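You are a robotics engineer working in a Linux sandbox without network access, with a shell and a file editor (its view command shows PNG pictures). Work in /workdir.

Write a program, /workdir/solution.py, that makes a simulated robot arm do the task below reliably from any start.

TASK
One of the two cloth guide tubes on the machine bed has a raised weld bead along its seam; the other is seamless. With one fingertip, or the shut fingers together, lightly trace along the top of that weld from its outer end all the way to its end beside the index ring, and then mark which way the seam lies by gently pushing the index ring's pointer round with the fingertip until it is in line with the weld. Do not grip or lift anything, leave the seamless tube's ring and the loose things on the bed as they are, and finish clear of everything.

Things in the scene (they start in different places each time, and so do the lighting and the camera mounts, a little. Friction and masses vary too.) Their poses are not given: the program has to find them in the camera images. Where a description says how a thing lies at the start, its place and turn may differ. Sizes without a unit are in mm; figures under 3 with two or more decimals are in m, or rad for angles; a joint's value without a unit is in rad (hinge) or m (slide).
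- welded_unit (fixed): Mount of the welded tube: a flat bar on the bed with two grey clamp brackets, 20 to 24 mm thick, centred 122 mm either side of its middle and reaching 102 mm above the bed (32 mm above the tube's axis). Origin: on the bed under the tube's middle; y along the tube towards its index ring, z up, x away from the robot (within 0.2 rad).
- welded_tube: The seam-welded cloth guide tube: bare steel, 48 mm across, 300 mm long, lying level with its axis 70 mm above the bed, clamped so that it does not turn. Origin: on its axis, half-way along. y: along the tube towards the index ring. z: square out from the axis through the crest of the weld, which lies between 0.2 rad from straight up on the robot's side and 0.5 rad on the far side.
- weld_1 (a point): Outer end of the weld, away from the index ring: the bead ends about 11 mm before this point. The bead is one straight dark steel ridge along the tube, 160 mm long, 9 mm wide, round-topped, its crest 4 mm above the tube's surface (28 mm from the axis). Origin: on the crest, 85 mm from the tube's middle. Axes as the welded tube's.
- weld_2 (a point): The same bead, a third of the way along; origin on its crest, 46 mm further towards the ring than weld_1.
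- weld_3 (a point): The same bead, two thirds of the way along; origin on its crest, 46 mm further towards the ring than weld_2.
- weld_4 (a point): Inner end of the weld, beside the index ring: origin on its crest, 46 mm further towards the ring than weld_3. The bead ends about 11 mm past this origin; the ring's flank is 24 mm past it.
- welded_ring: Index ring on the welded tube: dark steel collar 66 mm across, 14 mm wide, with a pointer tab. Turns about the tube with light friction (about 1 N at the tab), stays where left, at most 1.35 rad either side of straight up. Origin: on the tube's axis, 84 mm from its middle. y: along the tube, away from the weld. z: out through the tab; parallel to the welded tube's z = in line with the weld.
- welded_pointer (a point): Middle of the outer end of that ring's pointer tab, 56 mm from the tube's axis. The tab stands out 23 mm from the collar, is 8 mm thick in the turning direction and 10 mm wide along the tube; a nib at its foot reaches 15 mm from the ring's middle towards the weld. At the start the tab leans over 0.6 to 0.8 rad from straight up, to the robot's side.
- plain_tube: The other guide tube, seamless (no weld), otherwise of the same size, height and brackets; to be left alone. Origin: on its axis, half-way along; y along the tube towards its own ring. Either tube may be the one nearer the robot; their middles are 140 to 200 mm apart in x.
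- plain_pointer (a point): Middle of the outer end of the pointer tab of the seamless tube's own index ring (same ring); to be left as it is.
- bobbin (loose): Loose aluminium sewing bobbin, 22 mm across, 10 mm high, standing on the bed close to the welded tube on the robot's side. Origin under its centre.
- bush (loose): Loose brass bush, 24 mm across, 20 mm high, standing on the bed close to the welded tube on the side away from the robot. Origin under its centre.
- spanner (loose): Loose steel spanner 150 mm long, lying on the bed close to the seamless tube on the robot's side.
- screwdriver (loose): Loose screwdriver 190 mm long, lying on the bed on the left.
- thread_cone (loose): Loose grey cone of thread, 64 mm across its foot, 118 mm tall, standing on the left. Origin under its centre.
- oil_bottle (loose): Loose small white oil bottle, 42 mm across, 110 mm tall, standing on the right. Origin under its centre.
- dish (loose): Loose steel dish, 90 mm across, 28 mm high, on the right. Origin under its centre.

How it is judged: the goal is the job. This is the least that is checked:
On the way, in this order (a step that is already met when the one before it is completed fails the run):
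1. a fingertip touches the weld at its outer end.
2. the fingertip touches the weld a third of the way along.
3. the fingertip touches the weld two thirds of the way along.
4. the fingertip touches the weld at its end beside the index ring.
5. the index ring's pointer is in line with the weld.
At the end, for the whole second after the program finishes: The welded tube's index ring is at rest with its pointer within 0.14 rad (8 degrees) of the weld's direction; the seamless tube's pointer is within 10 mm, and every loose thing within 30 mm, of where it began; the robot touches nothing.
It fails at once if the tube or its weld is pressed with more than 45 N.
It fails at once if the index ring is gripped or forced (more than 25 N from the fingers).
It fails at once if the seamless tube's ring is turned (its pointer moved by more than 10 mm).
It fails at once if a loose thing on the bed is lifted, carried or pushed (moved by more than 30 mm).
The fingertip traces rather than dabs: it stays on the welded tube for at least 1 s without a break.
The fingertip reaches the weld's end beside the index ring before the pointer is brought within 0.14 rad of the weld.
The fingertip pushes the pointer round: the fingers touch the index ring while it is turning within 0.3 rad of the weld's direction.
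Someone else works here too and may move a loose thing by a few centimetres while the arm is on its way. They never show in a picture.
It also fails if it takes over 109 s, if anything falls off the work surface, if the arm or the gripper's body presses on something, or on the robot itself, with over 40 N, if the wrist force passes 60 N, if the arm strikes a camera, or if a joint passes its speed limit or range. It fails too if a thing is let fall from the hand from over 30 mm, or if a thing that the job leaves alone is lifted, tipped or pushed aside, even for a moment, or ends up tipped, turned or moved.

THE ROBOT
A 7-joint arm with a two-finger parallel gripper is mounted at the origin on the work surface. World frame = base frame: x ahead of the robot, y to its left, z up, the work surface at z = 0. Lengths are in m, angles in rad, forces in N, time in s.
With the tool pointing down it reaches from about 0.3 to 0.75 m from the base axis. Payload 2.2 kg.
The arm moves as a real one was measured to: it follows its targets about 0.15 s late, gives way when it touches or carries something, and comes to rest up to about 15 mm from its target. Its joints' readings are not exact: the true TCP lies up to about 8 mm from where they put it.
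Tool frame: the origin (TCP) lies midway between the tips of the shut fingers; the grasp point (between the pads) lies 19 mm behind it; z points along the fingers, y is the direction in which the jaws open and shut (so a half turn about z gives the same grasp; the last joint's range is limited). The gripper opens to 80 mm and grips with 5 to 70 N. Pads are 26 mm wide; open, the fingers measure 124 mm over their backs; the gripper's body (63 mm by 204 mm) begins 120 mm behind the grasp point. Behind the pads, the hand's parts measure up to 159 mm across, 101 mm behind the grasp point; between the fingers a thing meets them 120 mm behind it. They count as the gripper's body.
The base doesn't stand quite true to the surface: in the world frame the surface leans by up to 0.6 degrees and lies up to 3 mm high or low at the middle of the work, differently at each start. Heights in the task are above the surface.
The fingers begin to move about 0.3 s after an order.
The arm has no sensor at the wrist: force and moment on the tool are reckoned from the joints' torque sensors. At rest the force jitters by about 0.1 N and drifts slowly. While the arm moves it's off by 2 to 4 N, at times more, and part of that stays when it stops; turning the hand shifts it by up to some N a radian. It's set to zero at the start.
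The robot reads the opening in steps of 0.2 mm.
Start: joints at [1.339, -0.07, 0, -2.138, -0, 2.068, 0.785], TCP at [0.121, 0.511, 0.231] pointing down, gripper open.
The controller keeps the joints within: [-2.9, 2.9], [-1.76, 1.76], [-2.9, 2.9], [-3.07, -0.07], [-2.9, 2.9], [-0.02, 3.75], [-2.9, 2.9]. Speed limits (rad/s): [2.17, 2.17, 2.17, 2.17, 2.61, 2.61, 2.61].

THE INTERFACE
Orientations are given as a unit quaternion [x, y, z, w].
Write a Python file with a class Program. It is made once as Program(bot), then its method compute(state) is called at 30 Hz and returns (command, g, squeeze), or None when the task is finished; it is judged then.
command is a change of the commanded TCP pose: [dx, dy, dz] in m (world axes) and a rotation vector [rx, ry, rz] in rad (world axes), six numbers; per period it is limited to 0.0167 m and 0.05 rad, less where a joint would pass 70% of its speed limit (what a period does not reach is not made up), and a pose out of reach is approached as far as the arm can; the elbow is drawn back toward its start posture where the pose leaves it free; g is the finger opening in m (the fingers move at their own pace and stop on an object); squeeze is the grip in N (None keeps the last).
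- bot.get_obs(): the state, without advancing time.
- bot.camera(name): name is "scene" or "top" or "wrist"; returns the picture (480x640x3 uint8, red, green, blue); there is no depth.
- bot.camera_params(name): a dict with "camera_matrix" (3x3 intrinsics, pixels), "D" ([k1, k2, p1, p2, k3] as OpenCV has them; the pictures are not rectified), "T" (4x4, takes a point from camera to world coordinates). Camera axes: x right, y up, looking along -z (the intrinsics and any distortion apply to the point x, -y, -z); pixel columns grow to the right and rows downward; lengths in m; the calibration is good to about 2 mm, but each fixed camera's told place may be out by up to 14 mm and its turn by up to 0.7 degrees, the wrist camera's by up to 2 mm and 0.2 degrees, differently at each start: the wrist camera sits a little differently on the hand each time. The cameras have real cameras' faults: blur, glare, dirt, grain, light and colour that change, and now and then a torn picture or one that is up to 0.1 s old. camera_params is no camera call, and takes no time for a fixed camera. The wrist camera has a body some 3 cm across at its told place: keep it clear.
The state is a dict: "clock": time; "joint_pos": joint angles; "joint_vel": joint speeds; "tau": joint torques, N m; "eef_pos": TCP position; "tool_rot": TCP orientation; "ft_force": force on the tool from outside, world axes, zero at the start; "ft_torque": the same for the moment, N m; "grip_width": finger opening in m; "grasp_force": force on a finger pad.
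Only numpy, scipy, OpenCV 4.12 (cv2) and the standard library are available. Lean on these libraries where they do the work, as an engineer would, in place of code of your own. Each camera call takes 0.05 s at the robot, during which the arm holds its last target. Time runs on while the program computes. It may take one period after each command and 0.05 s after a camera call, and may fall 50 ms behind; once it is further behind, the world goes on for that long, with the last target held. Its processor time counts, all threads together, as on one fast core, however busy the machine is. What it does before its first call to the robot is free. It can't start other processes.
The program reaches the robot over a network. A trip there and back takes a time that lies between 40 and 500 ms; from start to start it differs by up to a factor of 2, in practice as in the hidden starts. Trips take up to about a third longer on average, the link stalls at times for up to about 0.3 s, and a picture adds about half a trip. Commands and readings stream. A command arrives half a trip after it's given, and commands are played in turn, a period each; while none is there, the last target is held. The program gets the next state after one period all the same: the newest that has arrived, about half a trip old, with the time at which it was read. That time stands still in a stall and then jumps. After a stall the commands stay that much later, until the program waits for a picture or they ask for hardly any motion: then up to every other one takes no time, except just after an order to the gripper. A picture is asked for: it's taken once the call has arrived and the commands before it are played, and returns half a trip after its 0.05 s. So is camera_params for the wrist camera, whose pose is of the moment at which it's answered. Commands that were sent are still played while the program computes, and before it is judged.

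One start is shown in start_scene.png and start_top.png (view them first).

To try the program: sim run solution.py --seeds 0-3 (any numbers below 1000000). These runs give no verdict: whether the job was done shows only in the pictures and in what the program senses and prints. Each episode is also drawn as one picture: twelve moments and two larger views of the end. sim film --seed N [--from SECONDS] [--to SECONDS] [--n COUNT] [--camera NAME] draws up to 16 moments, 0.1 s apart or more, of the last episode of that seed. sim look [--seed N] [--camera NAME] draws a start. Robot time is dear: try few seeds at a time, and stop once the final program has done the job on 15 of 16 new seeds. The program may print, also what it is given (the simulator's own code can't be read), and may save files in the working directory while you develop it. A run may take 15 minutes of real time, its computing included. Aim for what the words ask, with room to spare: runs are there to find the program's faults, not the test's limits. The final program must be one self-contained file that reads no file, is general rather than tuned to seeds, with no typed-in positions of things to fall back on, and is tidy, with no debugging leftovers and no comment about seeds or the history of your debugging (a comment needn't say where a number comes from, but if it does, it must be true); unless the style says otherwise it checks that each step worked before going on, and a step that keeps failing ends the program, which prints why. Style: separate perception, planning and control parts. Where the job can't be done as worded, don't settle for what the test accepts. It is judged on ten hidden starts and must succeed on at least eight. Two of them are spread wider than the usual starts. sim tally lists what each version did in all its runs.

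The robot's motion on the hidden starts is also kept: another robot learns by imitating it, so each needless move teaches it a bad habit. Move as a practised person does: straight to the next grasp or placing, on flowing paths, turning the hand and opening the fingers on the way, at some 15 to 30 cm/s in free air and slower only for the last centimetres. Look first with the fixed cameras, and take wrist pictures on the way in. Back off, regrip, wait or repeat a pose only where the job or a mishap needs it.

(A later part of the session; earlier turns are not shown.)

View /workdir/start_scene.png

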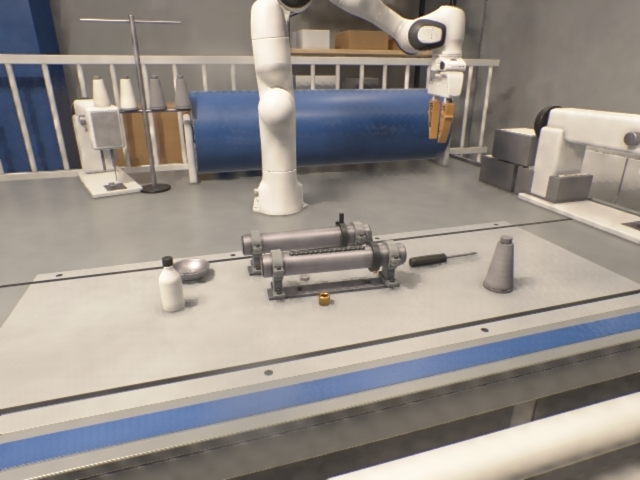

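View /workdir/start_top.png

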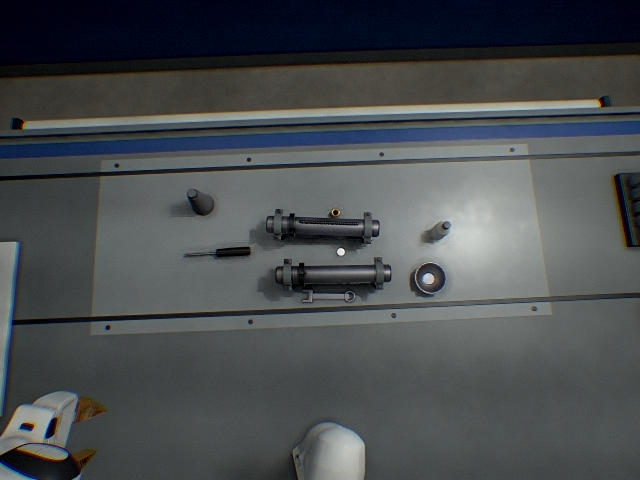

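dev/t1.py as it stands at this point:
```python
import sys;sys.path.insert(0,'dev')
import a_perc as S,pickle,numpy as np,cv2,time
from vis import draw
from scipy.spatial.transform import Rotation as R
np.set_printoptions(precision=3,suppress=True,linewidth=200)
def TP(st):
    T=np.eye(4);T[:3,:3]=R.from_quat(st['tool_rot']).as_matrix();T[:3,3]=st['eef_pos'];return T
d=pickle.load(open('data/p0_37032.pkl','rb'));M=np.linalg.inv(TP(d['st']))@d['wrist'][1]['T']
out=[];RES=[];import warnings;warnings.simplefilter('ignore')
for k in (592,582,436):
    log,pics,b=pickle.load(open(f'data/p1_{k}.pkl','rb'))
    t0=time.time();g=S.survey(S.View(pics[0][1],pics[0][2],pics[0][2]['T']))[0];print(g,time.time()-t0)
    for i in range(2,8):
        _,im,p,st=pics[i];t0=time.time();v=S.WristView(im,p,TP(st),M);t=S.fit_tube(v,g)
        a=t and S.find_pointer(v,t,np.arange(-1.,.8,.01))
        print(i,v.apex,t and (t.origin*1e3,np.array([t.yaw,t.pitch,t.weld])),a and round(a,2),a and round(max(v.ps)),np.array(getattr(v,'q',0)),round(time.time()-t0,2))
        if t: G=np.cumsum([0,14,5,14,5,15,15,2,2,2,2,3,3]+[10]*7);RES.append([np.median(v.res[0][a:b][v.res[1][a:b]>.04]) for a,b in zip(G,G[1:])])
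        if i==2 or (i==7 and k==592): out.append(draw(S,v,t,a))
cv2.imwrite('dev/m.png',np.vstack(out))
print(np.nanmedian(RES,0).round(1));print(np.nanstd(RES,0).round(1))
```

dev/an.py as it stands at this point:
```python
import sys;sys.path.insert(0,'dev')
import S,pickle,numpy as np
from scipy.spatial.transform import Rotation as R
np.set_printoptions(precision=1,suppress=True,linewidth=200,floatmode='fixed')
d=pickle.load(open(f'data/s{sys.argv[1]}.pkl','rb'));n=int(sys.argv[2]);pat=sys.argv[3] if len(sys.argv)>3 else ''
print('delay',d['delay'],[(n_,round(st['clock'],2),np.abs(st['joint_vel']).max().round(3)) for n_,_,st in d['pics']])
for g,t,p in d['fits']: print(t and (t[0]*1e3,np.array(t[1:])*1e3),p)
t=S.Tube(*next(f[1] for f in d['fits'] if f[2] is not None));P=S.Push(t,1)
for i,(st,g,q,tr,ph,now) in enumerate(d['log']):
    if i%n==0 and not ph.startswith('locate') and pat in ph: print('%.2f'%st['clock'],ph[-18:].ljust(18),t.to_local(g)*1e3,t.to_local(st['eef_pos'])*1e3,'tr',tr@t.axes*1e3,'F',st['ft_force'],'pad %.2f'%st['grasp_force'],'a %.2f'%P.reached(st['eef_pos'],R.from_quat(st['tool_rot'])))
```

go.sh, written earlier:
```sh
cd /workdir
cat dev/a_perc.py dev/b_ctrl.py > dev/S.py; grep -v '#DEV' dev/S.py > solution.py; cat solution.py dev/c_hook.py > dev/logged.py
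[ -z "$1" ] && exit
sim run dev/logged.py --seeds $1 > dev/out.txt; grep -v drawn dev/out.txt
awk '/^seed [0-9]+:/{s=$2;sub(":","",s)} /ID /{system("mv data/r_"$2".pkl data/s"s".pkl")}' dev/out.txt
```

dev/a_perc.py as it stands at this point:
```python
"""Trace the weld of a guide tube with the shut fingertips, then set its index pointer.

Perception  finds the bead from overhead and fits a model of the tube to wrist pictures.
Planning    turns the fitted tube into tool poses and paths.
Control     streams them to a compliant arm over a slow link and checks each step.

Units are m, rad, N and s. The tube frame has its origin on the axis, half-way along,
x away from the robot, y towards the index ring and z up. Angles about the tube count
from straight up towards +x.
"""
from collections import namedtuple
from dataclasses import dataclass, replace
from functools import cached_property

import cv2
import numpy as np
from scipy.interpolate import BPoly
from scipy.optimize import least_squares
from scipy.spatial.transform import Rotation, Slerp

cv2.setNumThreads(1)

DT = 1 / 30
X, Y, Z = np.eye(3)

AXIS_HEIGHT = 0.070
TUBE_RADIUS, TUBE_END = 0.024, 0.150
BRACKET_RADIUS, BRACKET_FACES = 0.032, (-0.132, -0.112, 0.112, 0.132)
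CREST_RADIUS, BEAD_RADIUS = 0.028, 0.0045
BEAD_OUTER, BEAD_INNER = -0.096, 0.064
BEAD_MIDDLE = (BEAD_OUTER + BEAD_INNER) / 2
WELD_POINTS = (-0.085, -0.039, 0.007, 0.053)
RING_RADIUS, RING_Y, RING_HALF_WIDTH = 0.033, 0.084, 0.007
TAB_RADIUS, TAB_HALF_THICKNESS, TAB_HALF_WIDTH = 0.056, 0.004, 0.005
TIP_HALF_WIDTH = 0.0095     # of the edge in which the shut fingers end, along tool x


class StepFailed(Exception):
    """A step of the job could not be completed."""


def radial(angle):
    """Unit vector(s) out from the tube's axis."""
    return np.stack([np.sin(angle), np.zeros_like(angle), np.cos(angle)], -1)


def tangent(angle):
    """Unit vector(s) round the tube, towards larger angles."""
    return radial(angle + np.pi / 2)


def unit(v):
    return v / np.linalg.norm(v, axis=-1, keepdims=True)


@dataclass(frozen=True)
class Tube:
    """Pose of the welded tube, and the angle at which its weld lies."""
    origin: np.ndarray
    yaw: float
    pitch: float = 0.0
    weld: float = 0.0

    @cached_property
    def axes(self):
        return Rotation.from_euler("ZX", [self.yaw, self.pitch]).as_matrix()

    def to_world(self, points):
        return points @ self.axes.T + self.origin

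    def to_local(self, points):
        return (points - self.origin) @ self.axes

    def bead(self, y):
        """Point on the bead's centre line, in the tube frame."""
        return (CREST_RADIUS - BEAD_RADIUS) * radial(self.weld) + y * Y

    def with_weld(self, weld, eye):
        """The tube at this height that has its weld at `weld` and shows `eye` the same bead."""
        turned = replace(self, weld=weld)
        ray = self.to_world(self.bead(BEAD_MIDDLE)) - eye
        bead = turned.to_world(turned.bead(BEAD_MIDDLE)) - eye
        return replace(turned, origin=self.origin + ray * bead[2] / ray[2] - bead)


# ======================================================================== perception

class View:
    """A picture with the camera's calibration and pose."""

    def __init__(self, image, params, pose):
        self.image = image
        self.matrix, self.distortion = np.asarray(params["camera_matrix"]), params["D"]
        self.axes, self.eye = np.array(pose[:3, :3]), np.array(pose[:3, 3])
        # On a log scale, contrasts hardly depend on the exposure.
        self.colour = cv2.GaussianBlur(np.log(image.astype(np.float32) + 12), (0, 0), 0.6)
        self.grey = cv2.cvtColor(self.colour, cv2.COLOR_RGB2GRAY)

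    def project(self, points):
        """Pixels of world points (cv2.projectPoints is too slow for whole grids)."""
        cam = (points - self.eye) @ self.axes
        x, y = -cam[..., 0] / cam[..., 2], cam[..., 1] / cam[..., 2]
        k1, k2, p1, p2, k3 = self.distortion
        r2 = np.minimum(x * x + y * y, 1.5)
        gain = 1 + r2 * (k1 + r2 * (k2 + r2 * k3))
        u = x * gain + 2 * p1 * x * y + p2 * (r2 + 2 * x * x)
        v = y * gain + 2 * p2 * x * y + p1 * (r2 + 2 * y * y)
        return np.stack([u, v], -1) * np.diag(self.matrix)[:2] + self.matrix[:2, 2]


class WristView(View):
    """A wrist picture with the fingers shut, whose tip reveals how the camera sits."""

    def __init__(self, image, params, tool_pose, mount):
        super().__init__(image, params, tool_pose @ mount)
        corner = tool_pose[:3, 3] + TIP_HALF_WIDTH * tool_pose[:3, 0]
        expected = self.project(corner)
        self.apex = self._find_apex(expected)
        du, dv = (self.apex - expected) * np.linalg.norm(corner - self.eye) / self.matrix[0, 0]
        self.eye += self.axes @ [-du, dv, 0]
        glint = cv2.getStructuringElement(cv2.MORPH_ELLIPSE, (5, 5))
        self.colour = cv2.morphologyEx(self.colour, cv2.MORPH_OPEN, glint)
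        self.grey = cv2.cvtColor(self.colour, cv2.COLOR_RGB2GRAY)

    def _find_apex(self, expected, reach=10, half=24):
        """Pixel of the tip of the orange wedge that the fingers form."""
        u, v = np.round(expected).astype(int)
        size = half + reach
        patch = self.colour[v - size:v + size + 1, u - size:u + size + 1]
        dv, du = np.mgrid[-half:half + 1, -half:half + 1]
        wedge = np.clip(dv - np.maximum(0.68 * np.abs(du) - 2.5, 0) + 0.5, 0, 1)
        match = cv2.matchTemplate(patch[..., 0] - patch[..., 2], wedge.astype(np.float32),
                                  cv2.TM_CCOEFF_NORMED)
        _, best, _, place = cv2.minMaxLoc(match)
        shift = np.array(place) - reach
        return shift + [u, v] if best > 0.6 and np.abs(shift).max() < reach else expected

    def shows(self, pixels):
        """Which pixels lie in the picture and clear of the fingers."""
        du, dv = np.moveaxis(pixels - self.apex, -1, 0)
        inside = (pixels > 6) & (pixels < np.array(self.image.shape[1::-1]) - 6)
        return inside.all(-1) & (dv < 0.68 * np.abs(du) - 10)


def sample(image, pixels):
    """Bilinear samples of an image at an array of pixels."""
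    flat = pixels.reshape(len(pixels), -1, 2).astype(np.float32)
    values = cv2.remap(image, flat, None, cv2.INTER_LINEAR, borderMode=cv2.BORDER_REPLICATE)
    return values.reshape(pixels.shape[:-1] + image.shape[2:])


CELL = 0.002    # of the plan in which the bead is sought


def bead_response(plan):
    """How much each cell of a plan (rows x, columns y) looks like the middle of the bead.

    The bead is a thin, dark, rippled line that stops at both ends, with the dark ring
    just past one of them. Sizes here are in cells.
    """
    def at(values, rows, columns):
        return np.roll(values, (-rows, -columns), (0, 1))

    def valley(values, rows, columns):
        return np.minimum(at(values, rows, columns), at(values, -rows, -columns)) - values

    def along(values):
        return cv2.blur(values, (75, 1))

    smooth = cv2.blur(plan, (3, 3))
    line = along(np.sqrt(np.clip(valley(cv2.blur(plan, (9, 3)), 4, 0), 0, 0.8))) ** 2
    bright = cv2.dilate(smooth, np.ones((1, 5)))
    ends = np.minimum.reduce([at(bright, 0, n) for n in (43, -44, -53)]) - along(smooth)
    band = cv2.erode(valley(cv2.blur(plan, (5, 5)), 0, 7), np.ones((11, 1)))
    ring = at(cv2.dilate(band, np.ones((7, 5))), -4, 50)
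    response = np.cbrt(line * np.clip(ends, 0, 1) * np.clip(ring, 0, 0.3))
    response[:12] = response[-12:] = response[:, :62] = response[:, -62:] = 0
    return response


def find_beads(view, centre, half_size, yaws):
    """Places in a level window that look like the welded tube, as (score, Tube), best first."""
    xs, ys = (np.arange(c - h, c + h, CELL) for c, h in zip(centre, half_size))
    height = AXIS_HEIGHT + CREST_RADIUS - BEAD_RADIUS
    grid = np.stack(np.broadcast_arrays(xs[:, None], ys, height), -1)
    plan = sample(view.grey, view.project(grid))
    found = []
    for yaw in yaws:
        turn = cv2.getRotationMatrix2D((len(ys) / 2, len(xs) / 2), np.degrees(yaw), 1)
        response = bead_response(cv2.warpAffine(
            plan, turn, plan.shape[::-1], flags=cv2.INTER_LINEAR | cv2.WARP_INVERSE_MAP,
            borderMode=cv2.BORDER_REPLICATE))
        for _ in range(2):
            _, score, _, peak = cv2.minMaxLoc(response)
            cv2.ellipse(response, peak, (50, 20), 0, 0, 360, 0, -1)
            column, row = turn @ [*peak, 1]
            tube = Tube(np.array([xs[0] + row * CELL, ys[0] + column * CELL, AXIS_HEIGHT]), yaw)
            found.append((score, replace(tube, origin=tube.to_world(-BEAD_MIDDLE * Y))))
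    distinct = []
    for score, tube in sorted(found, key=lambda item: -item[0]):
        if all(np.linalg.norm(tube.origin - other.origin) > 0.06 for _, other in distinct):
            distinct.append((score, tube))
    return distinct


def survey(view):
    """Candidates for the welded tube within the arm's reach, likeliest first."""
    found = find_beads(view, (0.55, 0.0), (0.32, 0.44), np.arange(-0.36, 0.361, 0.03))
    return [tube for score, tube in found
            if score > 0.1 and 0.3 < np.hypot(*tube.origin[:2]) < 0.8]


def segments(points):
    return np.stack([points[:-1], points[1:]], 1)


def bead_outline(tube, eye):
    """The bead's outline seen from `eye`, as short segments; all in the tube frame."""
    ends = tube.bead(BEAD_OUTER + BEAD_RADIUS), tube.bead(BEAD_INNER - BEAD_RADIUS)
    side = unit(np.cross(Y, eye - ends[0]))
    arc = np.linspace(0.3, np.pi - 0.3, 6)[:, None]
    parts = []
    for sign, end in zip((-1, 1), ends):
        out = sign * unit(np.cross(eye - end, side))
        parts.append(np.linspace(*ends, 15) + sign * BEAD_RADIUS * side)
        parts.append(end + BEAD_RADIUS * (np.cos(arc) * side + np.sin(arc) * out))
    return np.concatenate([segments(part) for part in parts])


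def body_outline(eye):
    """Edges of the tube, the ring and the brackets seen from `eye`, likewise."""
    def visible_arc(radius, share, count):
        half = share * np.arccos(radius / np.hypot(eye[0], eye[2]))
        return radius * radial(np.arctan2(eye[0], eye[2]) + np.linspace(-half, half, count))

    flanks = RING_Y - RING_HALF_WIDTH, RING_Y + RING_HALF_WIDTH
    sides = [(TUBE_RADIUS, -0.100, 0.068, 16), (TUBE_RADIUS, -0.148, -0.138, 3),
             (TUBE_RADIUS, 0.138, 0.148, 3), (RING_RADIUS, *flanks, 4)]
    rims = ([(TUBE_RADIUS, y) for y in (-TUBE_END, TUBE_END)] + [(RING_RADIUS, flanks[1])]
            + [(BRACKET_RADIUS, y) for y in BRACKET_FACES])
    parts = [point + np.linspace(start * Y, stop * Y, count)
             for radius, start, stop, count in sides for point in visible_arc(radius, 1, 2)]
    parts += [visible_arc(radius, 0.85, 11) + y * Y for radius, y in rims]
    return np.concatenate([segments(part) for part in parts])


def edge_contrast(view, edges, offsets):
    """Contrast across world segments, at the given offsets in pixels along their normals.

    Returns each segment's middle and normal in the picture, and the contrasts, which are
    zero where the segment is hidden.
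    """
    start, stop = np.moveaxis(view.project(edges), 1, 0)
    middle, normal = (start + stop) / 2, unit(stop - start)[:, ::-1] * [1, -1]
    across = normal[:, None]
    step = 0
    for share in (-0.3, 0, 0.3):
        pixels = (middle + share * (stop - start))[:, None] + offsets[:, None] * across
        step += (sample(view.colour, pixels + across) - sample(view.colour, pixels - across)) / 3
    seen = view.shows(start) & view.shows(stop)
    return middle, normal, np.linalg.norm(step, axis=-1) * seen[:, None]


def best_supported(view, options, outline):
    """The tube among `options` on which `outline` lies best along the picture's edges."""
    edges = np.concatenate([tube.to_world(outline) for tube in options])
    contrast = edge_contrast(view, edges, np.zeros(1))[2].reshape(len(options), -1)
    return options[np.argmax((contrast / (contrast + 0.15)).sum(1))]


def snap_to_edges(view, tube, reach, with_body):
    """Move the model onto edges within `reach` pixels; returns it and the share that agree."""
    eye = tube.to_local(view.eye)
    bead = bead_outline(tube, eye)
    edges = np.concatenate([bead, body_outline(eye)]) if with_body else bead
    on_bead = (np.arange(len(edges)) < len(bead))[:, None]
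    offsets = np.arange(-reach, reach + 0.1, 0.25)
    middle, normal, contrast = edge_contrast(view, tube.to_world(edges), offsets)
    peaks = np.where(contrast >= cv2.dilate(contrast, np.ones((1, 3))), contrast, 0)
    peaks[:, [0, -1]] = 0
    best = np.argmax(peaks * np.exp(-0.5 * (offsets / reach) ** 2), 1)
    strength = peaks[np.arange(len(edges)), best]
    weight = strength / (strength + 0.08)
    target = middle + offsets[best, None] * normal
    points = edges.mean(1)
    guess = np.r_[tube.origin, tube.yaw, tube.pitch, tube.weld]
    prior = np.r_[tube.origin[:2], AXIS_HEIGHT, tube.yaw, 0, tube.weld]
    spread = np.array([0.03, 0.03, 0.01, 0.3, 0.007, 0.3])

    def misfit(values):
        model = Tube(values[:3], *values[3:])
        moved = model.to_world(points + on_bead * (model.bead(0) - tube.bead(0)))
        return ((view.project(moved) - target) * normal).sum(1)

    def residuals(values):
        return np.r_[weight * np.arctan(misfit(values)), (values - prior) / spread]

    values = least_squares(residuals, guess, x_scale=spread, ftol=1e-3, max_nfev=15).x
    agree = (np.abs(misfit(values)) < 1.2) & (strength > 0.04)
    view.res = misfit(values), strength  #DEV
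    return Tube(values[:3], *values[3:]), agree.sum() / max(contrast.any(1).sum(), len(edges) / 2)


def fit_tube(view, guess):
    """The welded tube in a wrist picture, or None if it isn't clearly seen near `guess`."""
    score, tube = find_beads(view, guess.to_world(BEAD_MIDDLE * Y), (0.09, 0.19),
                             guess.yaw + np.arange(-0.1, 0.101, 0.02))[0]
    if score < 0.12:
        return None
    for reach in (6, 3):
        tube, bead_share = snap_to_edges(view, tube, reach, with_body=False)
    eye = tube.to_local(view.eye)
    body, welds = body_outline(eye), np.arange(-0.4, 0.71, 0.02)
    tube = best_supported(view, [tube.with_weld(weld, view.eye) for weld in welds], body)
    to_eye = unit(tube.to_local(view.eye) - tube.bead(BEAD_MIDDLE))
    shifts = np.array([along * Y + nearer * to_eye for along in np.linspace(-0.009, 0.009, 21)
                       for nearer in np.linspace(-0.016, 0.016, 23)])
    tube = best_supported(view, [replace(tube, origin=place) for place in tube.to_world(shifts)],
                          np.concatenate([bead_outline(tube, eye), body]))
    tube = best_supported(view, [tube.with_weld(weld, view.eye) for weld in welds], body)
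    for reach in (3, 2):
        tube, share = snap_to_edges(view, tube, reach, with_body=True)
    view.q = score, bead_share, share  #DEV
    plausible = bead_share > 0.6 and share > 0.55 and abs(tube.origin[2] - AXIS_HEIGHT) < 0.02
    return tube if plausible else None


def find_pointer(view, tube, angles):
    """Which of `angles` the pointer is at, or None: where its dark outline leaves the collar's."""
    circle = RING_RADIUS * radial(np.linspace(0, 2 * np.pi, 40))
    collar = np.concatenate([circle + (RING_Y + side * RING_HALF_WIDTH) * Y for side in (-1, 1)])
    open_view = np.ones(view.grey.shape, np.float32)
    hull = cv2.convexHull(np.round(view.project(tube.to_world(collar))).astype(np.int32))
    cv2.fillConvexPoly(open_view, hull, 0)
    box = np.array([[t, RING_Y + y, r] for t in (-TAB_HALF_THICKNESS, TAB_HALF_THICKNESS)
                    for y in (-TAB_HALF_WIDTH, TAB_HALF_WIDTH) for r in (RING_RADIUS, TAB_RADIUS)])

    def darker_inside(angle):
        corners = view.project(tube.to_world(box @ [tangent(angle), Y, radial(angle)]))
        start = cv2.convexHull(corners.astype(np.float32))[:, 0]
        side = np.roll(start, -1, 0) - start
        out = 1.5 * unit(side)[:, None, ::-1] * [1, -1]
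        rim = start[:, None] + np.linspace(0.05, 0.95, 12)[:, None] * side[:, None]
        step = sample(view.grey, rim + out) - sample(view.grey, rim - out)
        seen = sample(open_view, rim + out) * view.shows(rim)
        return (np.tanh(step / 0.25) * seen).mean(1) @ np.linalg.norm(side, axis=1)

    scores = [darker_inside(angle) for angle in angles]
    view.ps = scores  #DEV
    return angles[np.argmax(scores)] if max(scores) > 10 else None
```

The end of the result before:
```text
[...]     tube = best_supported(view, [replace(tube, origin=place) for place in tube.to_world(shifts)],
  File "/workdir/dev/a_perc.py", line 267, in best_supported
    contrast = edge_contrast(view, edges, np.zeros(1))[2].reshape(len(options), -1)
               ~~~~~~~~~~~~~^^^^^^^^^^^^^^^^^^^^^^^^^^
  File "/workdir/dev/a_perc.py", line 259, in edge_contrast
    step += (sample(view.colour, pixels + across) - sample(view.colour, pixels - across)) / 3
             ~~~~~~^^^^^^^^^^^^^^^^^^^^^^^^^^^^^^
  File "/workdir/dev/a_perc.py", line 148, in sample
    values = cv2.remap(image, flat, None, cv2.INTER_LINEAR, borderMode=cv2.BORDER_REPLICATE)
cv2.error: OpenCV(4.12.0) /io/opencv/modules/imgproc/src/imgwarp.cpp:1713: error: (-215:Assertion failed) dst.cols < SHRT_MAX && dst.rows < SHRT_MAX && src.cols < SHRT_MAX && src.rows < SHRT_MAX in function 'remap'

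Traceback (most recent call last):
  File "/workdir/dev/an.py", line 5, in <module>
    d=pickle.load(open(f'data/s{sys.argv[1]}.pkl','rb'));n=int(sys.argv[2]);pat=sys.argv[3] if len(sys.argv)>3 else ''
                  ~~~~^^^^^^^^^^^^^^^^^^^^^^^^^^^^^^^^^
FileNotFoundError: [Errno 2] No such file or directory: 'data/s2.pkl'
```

```bash
cd /workdir; python3 - <<'E'
s=open('dev/a_perc.py').read()
s=s.replace('''    start, stop = np.moveaxis(view.project(edges), 1, 0)
    middle, normal = (start + stop) / 2, unit(stop - start)[:, ::-1] * [1, -1]
    across = normal[:, None]
''','''    start, stop = np.moveaxis(view.project(edges), -2, 0)
    middle, normal = (start + stop) / 2, unit(stop - start)[..., ::-1] * [1, -1]
    across = normal[..., None, :]
''').replace("(middle + share * (stop - start))[:, None]","(middle + share * (stop - start))[..., None, :]").replace("* seen[:, None]","* seen[..., None]")
s=s.replace("np.concatenate([tube.to_world(outline) for","np.array([tube.to_world(outline) for").replace("[2].reshape(len(options), -1)","[2][..., 0]")
open('dev/a_perc.py','w').write(s)
E
python3 dev/t1.py && bash dev/go.sh 2 && python3 dev/an.py 2 4
```

```text
Tube(origin=array([ 0.596, -0.043,  0.07 ]), yaw=np.float64(-0.1499999999999998), pitch=0.0, weld=0.0) 0.15029263496398926
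2 [330 272] (array([579.305, -42.933,  72.208]), array([-0.188,  0.002,  0.216])) -0.72 75 [0.409 1.    0.776] 0.18
3 [330 272] (array([580.466, -43.236,  72.138]), array([-0.192,  0.003,  0.23 ])) -0.72 79 [0.406 0.816 0.81 ] 0.18
4 [330 272] (array([578.876, -43.556,  68.46 ]), array([-0.186, -0.002,  0.219])) -0.59 69 [0.33  0.806 0.706] 0.2
5 [330 272] (array([579.619, -42.546,  71.448]), array([-0.187, -0.001,  0.226])) -0.69 108 [0.264 1.    0.796] 0.18
6 [331 272] (array([579.638, -38.337,  71.209]), array([-0.185,  0.002,  0.226])) -0.7 122 [0.277 0.92  0.773] 0.18
7 [330 272] (array([577.406, -40.791,  71.559]), array([-0.187,  0.003,  0.233])) 0.78 15 [0.327 0.923 0.812] 0.18
Tube(origin=array([0.582, 0.061, 0.07 ]), yaw=np.float64(0.03000000000000036), pitch=0.0, weld=0.0) 0.14914584159851074
2 [329 271] (array([589.791,  70.123,  72.79 ]), array([ 0.009,  0.001, -0.13 ])) -0.74 75 [0.404 0.947 0.888] 0.19
3 [329 271] (array([590.302,  69.083,  67.93 ]), array([ 0.009, -0.006, -0.145])) -0.86 45 [0.263 0.895 0.771] 0.19
4 [329 271] (array([590.286,  70.25 ,  70.183]), array([ 0.009, -0.002, -0.158])) -0.94 45 [0.24  0.816 0.81 ] 0.19
5 [330 270] None None None 0 0.02
6 [330 269] (array([586.612,  72.194,  72.555]), array([ 0.009, -0.001, -0.15 ])) -0.74 114 [0.4   0.914 0.685] 0.19
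7 [329 271] (array([587.956,  72.086,  72.287]), array([ 0.009,  0.001, -0.148])) -0.73 88 [0.389 0.943 0.812] 0.18
Tube(origin=array([0.439, 0.051, 0.07 ]), yaw=np.float64(-0.17999999999999983), pitch=0.0, weld=0.0) 0.13630056381225586
2 [329 269] (array([445.484,  47.722,  75.822]), array([-0.193, -0.001,  0.154])) -0.63 68 [0.43  0.921 0.776] 0.17
3 [329 269] (array([447.293,  46.991,  75.539]), array([-0.19 , -0.002,  0.121])) -0.64 89 [0.411 0.921 0.826] 0.18
4 [328 269] (array([446.12 ,  47.445,  74.869]), array([-0.194,  0.003,  0.153])) -0.62 74 [0.422 0.974 0.798] 0.18
5 [328 268] (array([445.421,  47.948,  75.786]), array([-0.195,  0.006,  0.167])) -0.61 29 [0.311 0.833 0.737] 0.18
6 [328 269] (array([442.753,  51.744,  71.235]), array([-0.188,  0.005,  0.17 ])) -0.62 97 [0.42  0.917 0.628] 0.17
7 [329 269] (array([443.348,  50.672,  74.995]), array([-0.189,  0.   ,  0.179])) -0.56 50 [0.401 0.917 0.755] 0.17
[-0.2 -0.8  0.1  0.3  0.1 -0.1  0.2 -0.3  0.4 -0.   0.1 -0.6  0.  -0.1  0.4 -0.5  0.2 -0.3  0.7]
[0.2 0.7 0.2 0.5 0.6 0.3 0.7 0.7 0.7 0.8 0.7 1.  0.2 0.3 0.6 0.3 0.4 0.4 0.3]
seed 2: ran (19.01 s, 0.27 s of it while the program computed)
  peaks (forces smoothed over 0.04 s; joint_speed as a share of its limit): {'wrist_N': 6.74, 'joint_speed': 0.53}
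  printed:
    Weld traced; the pointer is -0.911 rad from its line.
    ID 23453
1 run
delay 0.3583333333333308 [('top', 0.39, np.float64(0.001)), ('wrist', 4.6, np.float64(0.091)), ('wrist', 4.9, np.float64(0.002)), ('wrist', 17.55, np.float64(0.001))]
(array([579.3, -43.2,  72.0]), array([-187.3,   -0.4,  225.4])) -0.7099999999999997
(array([579.0, -43.1,  72.3]), array([-188.0,    0.7,  220.8])) -0.6899999999999997
5.09 /touch_down/follow [-17.1 -34.0  86.8] [-19.5 -29.6  88.1] tr [ 7.0  1.6 -0.1] F [ 0.2 -0.6  2.0] pad 0.00 a -0.11
5.22 /touch_down/follow [-11.2 -45.0  83.3] [-19.5 -29.6  88.1] tr [ 7.0  1.6 -0.1] F [ 0.1 -0.6  2.0] pad 0.00 a -0.11
5.36 /touch_down/follow [ -2.7 -61.1  76.5] [-19.1 -30.2  88.2] tr [ 7.0  1.6 -0.1] F [-0.9  0.0  2.3] pad 0.00 a -0.11
5.49 /touch_down/follow [  4.7 -76.0  66.8] [-15.2 -36.5  88.1] tr [ 7.0  1.6 -0.1] F [-2.5 -0.1  1.6] pad 0.00 a -0.04
5.62 /touch_down/follow [  8.2 -85.0  55.0] [ -6.6 -50.7  84.9] tr [ 7.0  1.6 -0.1] F [-2.1 -0.9  1.1] pad 0.00 a 0.08
5.75 /touch_down/follow [  8.2 -87.7  44.2] [  1.4 -67.8  77.8] tr [ 7.0  1.6 -0.1] F [-2.5 -2.0  0.3] pad 0.00 a 0.19
5.89 /touch_down/follow [  7.4 -88.0  37.2] [  9.2 -83.5  65.3] tr [ 7.0  1.6 -0.1] F [-1.8 -1.4  0.7] pad 0.00 a 0.34
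6.03 ce_weld/touch_down [  7.0 -88.0  34.9] [ 12.9 -89.9  50.9] tr [6.5 2.0 0.0] F [-0.8 -1.2 -0.2] pad 0.00 a 0.49
6.16 ce_weld/touch_down [  6.8 -88.0  33.4] [ 13.5 -90.2  39.1] tr [4.7 2.9 0.3] F [-1.1 -1.1 -0.0] pad 0.00 a 0.63
6.29 ce_weld/touch_down [  6.6 -88.0  32.0] [ 13.5 -89.0  33.4] tr [3.2 3.0 0.5] F [ 0.1 -2.7 -0.6] pad 0.00 a 0.72
6.42 ce_weld/touch_down [  6.4 -88.0  30.5] [ 13.3 -87.8  32.6] tr [2.0 2.7 0.7] F [-0.2 -2.4 -0.3] pad 0.00 a 0.73
6.55 ce_weld/touch_down [  6.2 -88.0  29.0] [ 12.8 -86.4  31.9] tr [0.7 2.3 0.9] F [-1.6 -2.8 -0.5] pad 0.00 a 0.73
6.68 ce_weld/touch_down [  5.9 -88.0  27.5] [ 12.4 -85.5  31.3] tr [-0.5  1.7  1.0] F [-1.7 -2.3 -0.4] pad 0.00 a 0.74
6.83 ce_weld/touch_down [  5.7 -88.0  26.1] [ 11.1 -85.1  29.9] tr [-1.5  1.0  1.2] F [-0.8 -2.2  0.2] pad 0.00 a 0.74
6.96 ce_weld/touch_down [  5.5 -88.0  24.6] [  9.2 -84.8  28.0] tr [-2.0  0.4  1.3] F [-1.4 -1.2  0.1] pad 0.00 a 0.73
7.09 trace_weld/slide   [  5.5 -87.3  24.8] [  8.0 -84.7  26.8] tr [-2.3  0.2  1.3] F [-0.8 -2.2  1.4] pad 0.61 a 0.73
7.22 trace_weld/slide   [  5.6 -84.9  25.0] [  7.8 -84.8  26.4] tr [-2.7  0.2  1.4] F [-0.9 -1.8  2.3] pad 0.99 a 0.73
7.36 trace_weld/slide   [  5.5 -80.7  24.9] [  7.7 -84.8  26.1] tr [-3.2  0.2  1.4] F [-0.7 -1.5  3.2] pad 1.37 a 0.74
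7.49 trace_weld/slide   [  5.6 -75.3  25.2] [  7.6 -84.3  25.9] tr [-3.6  0.2  1.5] F [-0.9 -2.3  3.5] pad 1.65 a 0.74
7.62 trace_weld/slide   [  5.6 -70.0  25.4] [  7.6 -83.4  26.0] tr [-3.9  0.2  1.5] F [-1.7 -4.1  3.5] pad 1.50 a 0.74
7.76 trace_weld/slide   [  5.8 -64.7  26.8] [  7.5 -79.3  25.8] tr [-4.3  0.2  1.6] F [-2.7 -4.9  2.2] pad 3.01 a 0.74
7.89 trace_weld/slide   [  6.0 -59.3  28.2] [  7.4 -78.7  25.8] tr [-4.7  0.2  1.6] F [-2.2 -7.3  2.1] pad 3.40 a 0.74
8.03 trace_weld/slide   [  6.2 -54.0  29.4] [  7.4 -74.9  26.0] tr [-5.0  0.2  1.7] F [-2.8 -9.5  2.0] pad 4.97 a 0.73
8.16 trace_weld/slide   [  6.0 -48.7  28.0] [  7.6 -65.8  27.0] tr [-5.4  0.2  1.8] F [-2.2 -2.7  1.7] pad 0.63 a 0.72
8.29 trace_weld/slide   [  5.9 -43.3  27.4] [  7.0 -56.4  27.3] tr [-5.6  0.2  1.8] F [-2.0 -1.8  0.6] pad 0.49 a 0.69
8.42 trace_weld/slide   [  5.9 -38.0  27.4] [  6.5 -51.5  27.4] tr [-5.7  0.2  1.8] F [-0.7 -2.7  0.4] pad 0.45 a 0.68
8.56 trace_weld/slide   [  5.9 -32.7  27.5] [  5.8 -46.5  26.9] tr [-5.6  0.2  1.8] F [-1.9 -4.0  0.7] pad 1.07 a 0.67
8.68 trace_weld/slide   [  6.0 -27.3  27.9] [  5.6 -42.7  26.9] tr [-5.5  0.2  1.8] F [-1.4 -4.9  1.9] pad 1.07 a 0.67
8.82 trace_weld/slide   [  5.9 -22.0  27.4] [  5.4 -36.5  27.1] tr [-5.4  0.2  1.8] F [-0.5 -4.3  1.5] pad 0.89 a 0.66
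8.96 trace_weld/slide   [  5.9 -16.7  27.5] [  5.1 -30.0  27.1] tr [-5.3  0.2  1.7] F [-0.6 -4.1  0.3] pad 1.69 a 0.65
9.09 trace_weld/slide   [  6.0 -11.3  27.7] [  4.8 -25.7  27.3] tr [-5.0  0.2  1.7] F [-1.2 -2.7  1.8] pad 0.90 a 0.64
9.22 trace_weld/slide   [ 5.9 -6.0 27.4] [  4.4 -19.9  27.2] tr [-4.7  0.2  1.7] F [-1.6 -4.5  1.1] pad 1.09 a 0.63
9.36 trace_weld/slide   [ 5.9 -0.7 27.3] [  4.0 -14.6  27.4] tr [-4.3  0.2  1.6] F [-1.4 -3.2  2.3] pad 0.96 a 0.61
9.48 trace_weld/slide   [ 5.9  4.7 27.3] [ 3.6 -9.5 27.4] tr [-3.7  0.2  1.5] F [-2.4 -3.9  2.6] pad 1.06 a 0.60
9.62 trace_weld/slide   [ 5.9 10.0 27.3] [ 3.0 -3.9 27.4] tr [-3.1  0.2  1.4] F [-2.6 -3.6  3.7] pad 1.21 a 0.58
9.76 trace_weld/slide   [ 5.9 15.3 27.6] [ 2.6  1.6 27.5] tr [-2.4  0.2  1.3] F [-1.9 -1.6  2.6] pad 1.54 a 0.57
9.88 trace_weld/slide   [ 6.1 20.7 28.7] [ 2.5  2.9 27.6] tr [-1.6  0.2  1.2] F [-2.7 -5.7  1.1] pad 2.46 a 0.57
10.03 trace_weld/slide   [ 6.0 26.0 28.0] [ 2.7  8.1 28.2] tr [-0.9  0.2  1.1] F [-2.3 -2.4  1.5] pad 0.49 a 0.56
10.16 trace_weld/slide   [ 5.9 31.3 27.0] [ 2.2 17.9 28.9] tr [-0.1  0.2  1.0] F [-1.4 -1.6 -1.0] pad 0.13 a 0.53
10.29 trace_weld/slide   [ 5.8 36.7 26.6] [ 2.2 24.1 29.6] tr [0.8 0.2 0.8] F [-1.5 -2.1 -1.0] pad 0.00 a 0.52
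10.43 trace_weld/slide   [ 5.7 42.0 26.1] [ 1.8 28.2 29.7] tr [1.7 0.2 0.7] F [-1.4 -2.6 -0.8] pad 0.00 a 0.51
10.56 trace_weld/slide   [ 5.6 47.3 25.3] [ 1.7 33.1 29.2] tr [2.7 0.2 0.6] F [-2.5 -2.7 -0.3] pad 0.03 a 0.51
10.69 trace_weld/slide   [ 5.5 52.4 24.9] [ 2.7 38.6 28.7] tr [3.4 0.2 0.5] F [-0.6 -1.5  0.4] pad 0.24 a 0.55
10.82 trace_weld/slide   [ 5.5 55.3 24.6] [ 3.9 43.6 28.3] tr [3.7 0.2 0.4] F [-1.8 -3.2  0.3] pad 0.42 a 0.59
10.96 trace_weld/slide   [ 5.5 56.8 24.5] [ 5.1 48.6 27.8] tr [3.8 0.2 0.4] F [-1.5 -4.7  0.6] pad 1.13 a 0.63
11.09 trace_weld/slide   [ 5.5 58.0 24.3] [ 6.1 52.3 27.6] tr [3.7 0.2 0.4] F [-1.0 -3.7  1.5] pad 0.79 a 0.66
11.22 trace_weld/slide   [ 5.4 58.5 24.1] [ 6.7 54.9 27.4] tr [3.5 0.2 0.4] F [-1.8 -3.4  2.3] pad 0.90 a 0.68
11.36 trace_weld/slide   [ 5.4 58.8 24.0] [ 7.0 55.9 27.3] tr [3.2 0.2 0.5] F [-2.0 -3.6  2.6] pad 0.93 a 0.69
11.48 ush_pointer/follow [ 4.9 57.8 28.9] [ 7.0 56.4 27.3] tr [3.2 0.2 0.5] F [-1.9 -4.0  2.6] pad 0.95 a 0.69
11.62 ush_pointer/follow [-1.4 54.6 39.5] [ 7.0 56.7 27.3] tr [3.2 0.2 0.5] F [-1.7 -3.8  2.4] pad 1.00 a 0.69
11.75 ush_pointer/follow [-19.1  50.4  45.4] [ 7.1 56.8 27.4] tr [3.2 0.2 0.5] F [-1.7 -3.9  2.3] pad 0.88 a 0.69
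11.88 ush_pointer/follow [-38.3  47.3  41.6] [ 7.7 57.2 28.7] tr [3.2 0.2 0.5] F [-0.8 -2.5 -0.1] pad 0.00 a 0.68
12.03 ush_pointer/follow [-52.8  40.3  30.5] [ 2.9 57.0 35.7] tr [3.2 0.2 0.5] F [ 1.4 -2.4 -0.3] pad 0.00 a 0.45
12.15 ush_pointer/follow [-55.8  25.9  22.6] [-11.8  54.3  40.8] tr [3.2 0.2 0.5] F [-0.5 -0.3  0.3] pad 0.00 a 0.05
12.29 ush_pointer/follow [-55.2  13.2  20.3] [-35.3  49.9  36.0] tr [3.2 0.2 0.5] F [-0.7 -1.0  1.1] pad 0.00 a -0.40
12.43 ush_pointer/follow [-54.6   4.5  19.7] [-52.6  41.1  22.9] tr [3.2 0.2 0.5] F [-3.1 -0.9 -1.0] pad 0.00 a -0.81
12.56 ush_pointer/follow [-54.2   0.2  19.7] [-57.1  26.2  14.2] tr [3.2 0.2 0.5] F [-2.6 -0.9 -0.8] pad 0.00 a -0.98
12.69 inter/push_pointer [-54.0  -0.0  19.9] [-54.7  12.6  13.1] tr [3.2 0.2 0.5] F [-2.3 -2.9  0.8] pad 0.00 a -0.93
12.82 inter/push_pointer [-53.5  -0.0  20.8] [-53.3   5.7  14.1] tr [3.2 0.2 0.5] F [-3.3 -1.6  0.2] pad 0.00 a -0.90
12.96 inter/push_pointer [-52.4   0.0  22.4] [-53.5   4.0  14.9] tr [3.2 0.2 0.5] F [-2.4 -1.7  0.1] pad 0.00 a -0.90
13.09 inter/push_pointer [-50.9   0.0  24.6] [-53.3   4.1  15.6] tr [ 2.2 -1.3  1.3] F [-2.1 -1.8 -0.2] pad 0.00 a -0.90
13.22 inter/push_pointer [-48.7  -0.0  27.3] [-52.9   4.2  16.4] tr [ 1.6 -2.3  1.8] F [-2.8 -1.8 -0.3] pad 0.00 a -0.88
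13.35 inter/push_pointer [-45.8  -0.0  30.4] [-51.2   4.1  18.2] tr [ 1.2 -3.0  2.2] F [-2.4 -2.0 -0.5] pad 0.00 a -0.84
13.49 inter/push_pointer [-42.5   0.0  33.4] [-46.7   2.8  21.8] tr [ 0.3 -3.6  3.0] F [-3.0 -1.5  0.1] pad 0.00 a -0.72
13.62 inter/push_pointer [-39.0  -0.0  36.2] [-44.2   1.1  25.5] tr [-0.4 -3.7  3.9] F [-1.7 -0.8 -1.0] pad 0.00 a -0.65
13.76 inter/push_pointer [-35.4  -0.0  38.6] [-41.8  -0.6  30.9] tr [-0.5 -3.4  4.1] F [-0.8 -1.3 -2.0] pad 0.00 a -0.59
13.89 inter/push_pointer [-31.5  -0.0  40.7] [-40.0  -1.9  36.5] tr [-0.2 -2.9  3.6] F [-0.9 -1.6 -0.7] pad 0.00 a -0.53
14.03 inter/push_pointer [-27.5  -0.0  42.5] [-38.5  -3.0  42.0] tr [ 0.4 -2.2  2.5] F [-2.6 -1.6 -1.3] pad 0.00 a -0.49
14.16 inter/push_pointer [-23.4  -0.0  44.0] [-36.2  -3.5  46.1] tr [ 1.2 -1.4  0.9] F [-0.5 -1.3 -0.3] pad 0.00 a -0.43
14.29 inter/push_pointer [-19.1   0.0  45.1] [-32.4  -3.6  47.6] tr [ 1.7 -0.6 -0.5] F [-2.2 -0.7 -0.9] pad 0.00 a -0.36
14.43 inter/push_pointer [-14.9  -0.0  45.8] [-27.7  -3.3  47.3] tr [ 1.9  0.1 -1.2] F [-1.5 -1.0 -0.3] pad 0.00 a -0.27
14.56 inter/push_pointer [-11.2  -0.0  46.2] [-22.6  -2.8  46.6] tr [ 2.0  0.6 -1.5] F [-2.0 -0.5  0.2] pad 0.00 a -0.17
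14.69 inter/push_pointer [-8.9  0.0 46.4] [-17.6  -2.3  46.0] tr [ 2.0  1.1 -1.5] F [-1.4 -1.3 -0.6] pad 0.00 a -0.08
14.82 inter/push_pointer [-7.5  0.0 46.4] [-13.3  -2.0  45.9] tr [ 2.0  1.5 -1.4] F [-2.7 -1.6 -0.8] pad 0.00 a 0.00
14.96 inter/push_pointer [-6.7 -0.0 46.4] [-9.3 -1.7 45.8] tr [ 2.0  1.8 -1.3] F [-1.8 -1.0 -0.5] pad 0.00 a 0.09
15.09 inter/push_pointer [-6.3  0.0 46.4] [-6.9 -1.4 45.4] tr [ 2.0  2.1 -1.1] F [-3.3  0.1 -0.1] pad 0.00 a 0.15
15.22 inter/push_pointer [-5.9 -0.0 46.3] [-5.5 -1.1 45.2] tr [ 2.1  2.3 -0.9] F [-3.3 -0.6  0.1] pad 0.00 a 0.18
15.36 inter/push_pointer [-5.7  0.0 46.3] [-4.8 -1.0 45.3] tr [ 2.1  2.5 -0.8] F [-2.8 -0.3  0.0] pad 0.00 a 0.19
15.48 inter/push_pointer [-5.5 -0.0 46.3] [-4.5 -0.7 45.5] tr [ 2.1  2.6 -0.7] F [-2.5 -0.3  1.1] pad 0.00 a 0.20
15.62 inter/push_pointer [-5.3 -0.0 46.3] [-4.2 -0.4 45.8] tr [ 2.1  2.7 -0.7] F [-2.8 -0.0  0.9] pad 0.00 a 0.20
15.75 inter/push_pointer [-5.2 -0.0 46.3] [-4.0 -0.3 45.9] tr [ 2.1  2.7 -0.7] F [-3.0 -0.3  0.6] pad 0.00 a 0.21
15.89 inter/push_pointer [-5.1 -0.0 46.3] [-3.8 -0.2 45.9] tr [ 2.1  2.8 -0.7] F [-2.9  0.2  0.8] pad 0.00 a 0.21
16.02 inter/push_pointer [-5.0  0.0 46.3] [-3.6 -0.1 45.9] tr [ 2.1  2.8 -0.7] F [-3.0 -0.1  1.4] pad 0.00 a 0.21
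16.16 set_pointer/follow [-9.8 -0.0 47.6] [-3.4 -0.1 45.9] tr [ 2.1  2.8 -0.7] F [-3.0  0.1  1.3] pad 0.00 a 0.22
16.29 set_pointer/follow [-21.6  -0.1  52.9] [-3.3 -0.1 45.9] tr [ 2.1  2.8 -0.7] F [-2.7 -0.1  1.1] pad 0.00 a 0.22
16.43 set_pointer/follow [-33.8  -0.9  65.8] [-3.5  0.0 45.8] tr [ 2.1  2.8 -0.7] F [-2.3  0.0  0.9] pad 0.00 a 0.22
16.56 set_pointer/follow [-37.3  -3.3  79.4] [-5.1  0.6 45.1] tr [ 2.1  2.8 -0.7] F [-1.3 -0.2  1.2] pad 0.00 a 0.19
16.69 set_pointer/follow [-36.6  -6.6  89.0] [-12.5   1.3  47.1] tr [ 2.1  2.8 -0.7] F [-1.2 -1.7 -1.9] pad 0.00 a 0.02
16.82 set_pointer/follow [-35.3  -9.3  94.1] [-21.2   0.8  61.5] tr [ 2.1  2.8 -0.7] F [-2.9 -1.8 -0.8] pad 0.00 a -0.14
16.96 /measure/look/hold [-35.0 -10.0  95.0] [-26.3  -1.1  80.3] tr [ 2.1  2.8 -0.7] F [-1.4 -1.4  0.2] pad 0.00 a -0.23
17.09 /measure/look/hold [-35.0 -10.0  95.0] [-28.0  -4.5  90.8] tr [ 2.1  2.8 -0.7] F [-2.2 -1.1 -0.4] pad 0.00 a -0.26
17.23                    [-35.0 -10.0  95.0] [-27.8  -7.2  92.4] tr [ 2.1  2.8 -0.7] F [-2.3 -1.1 -1.3] pad 0.00 a -0.25
```

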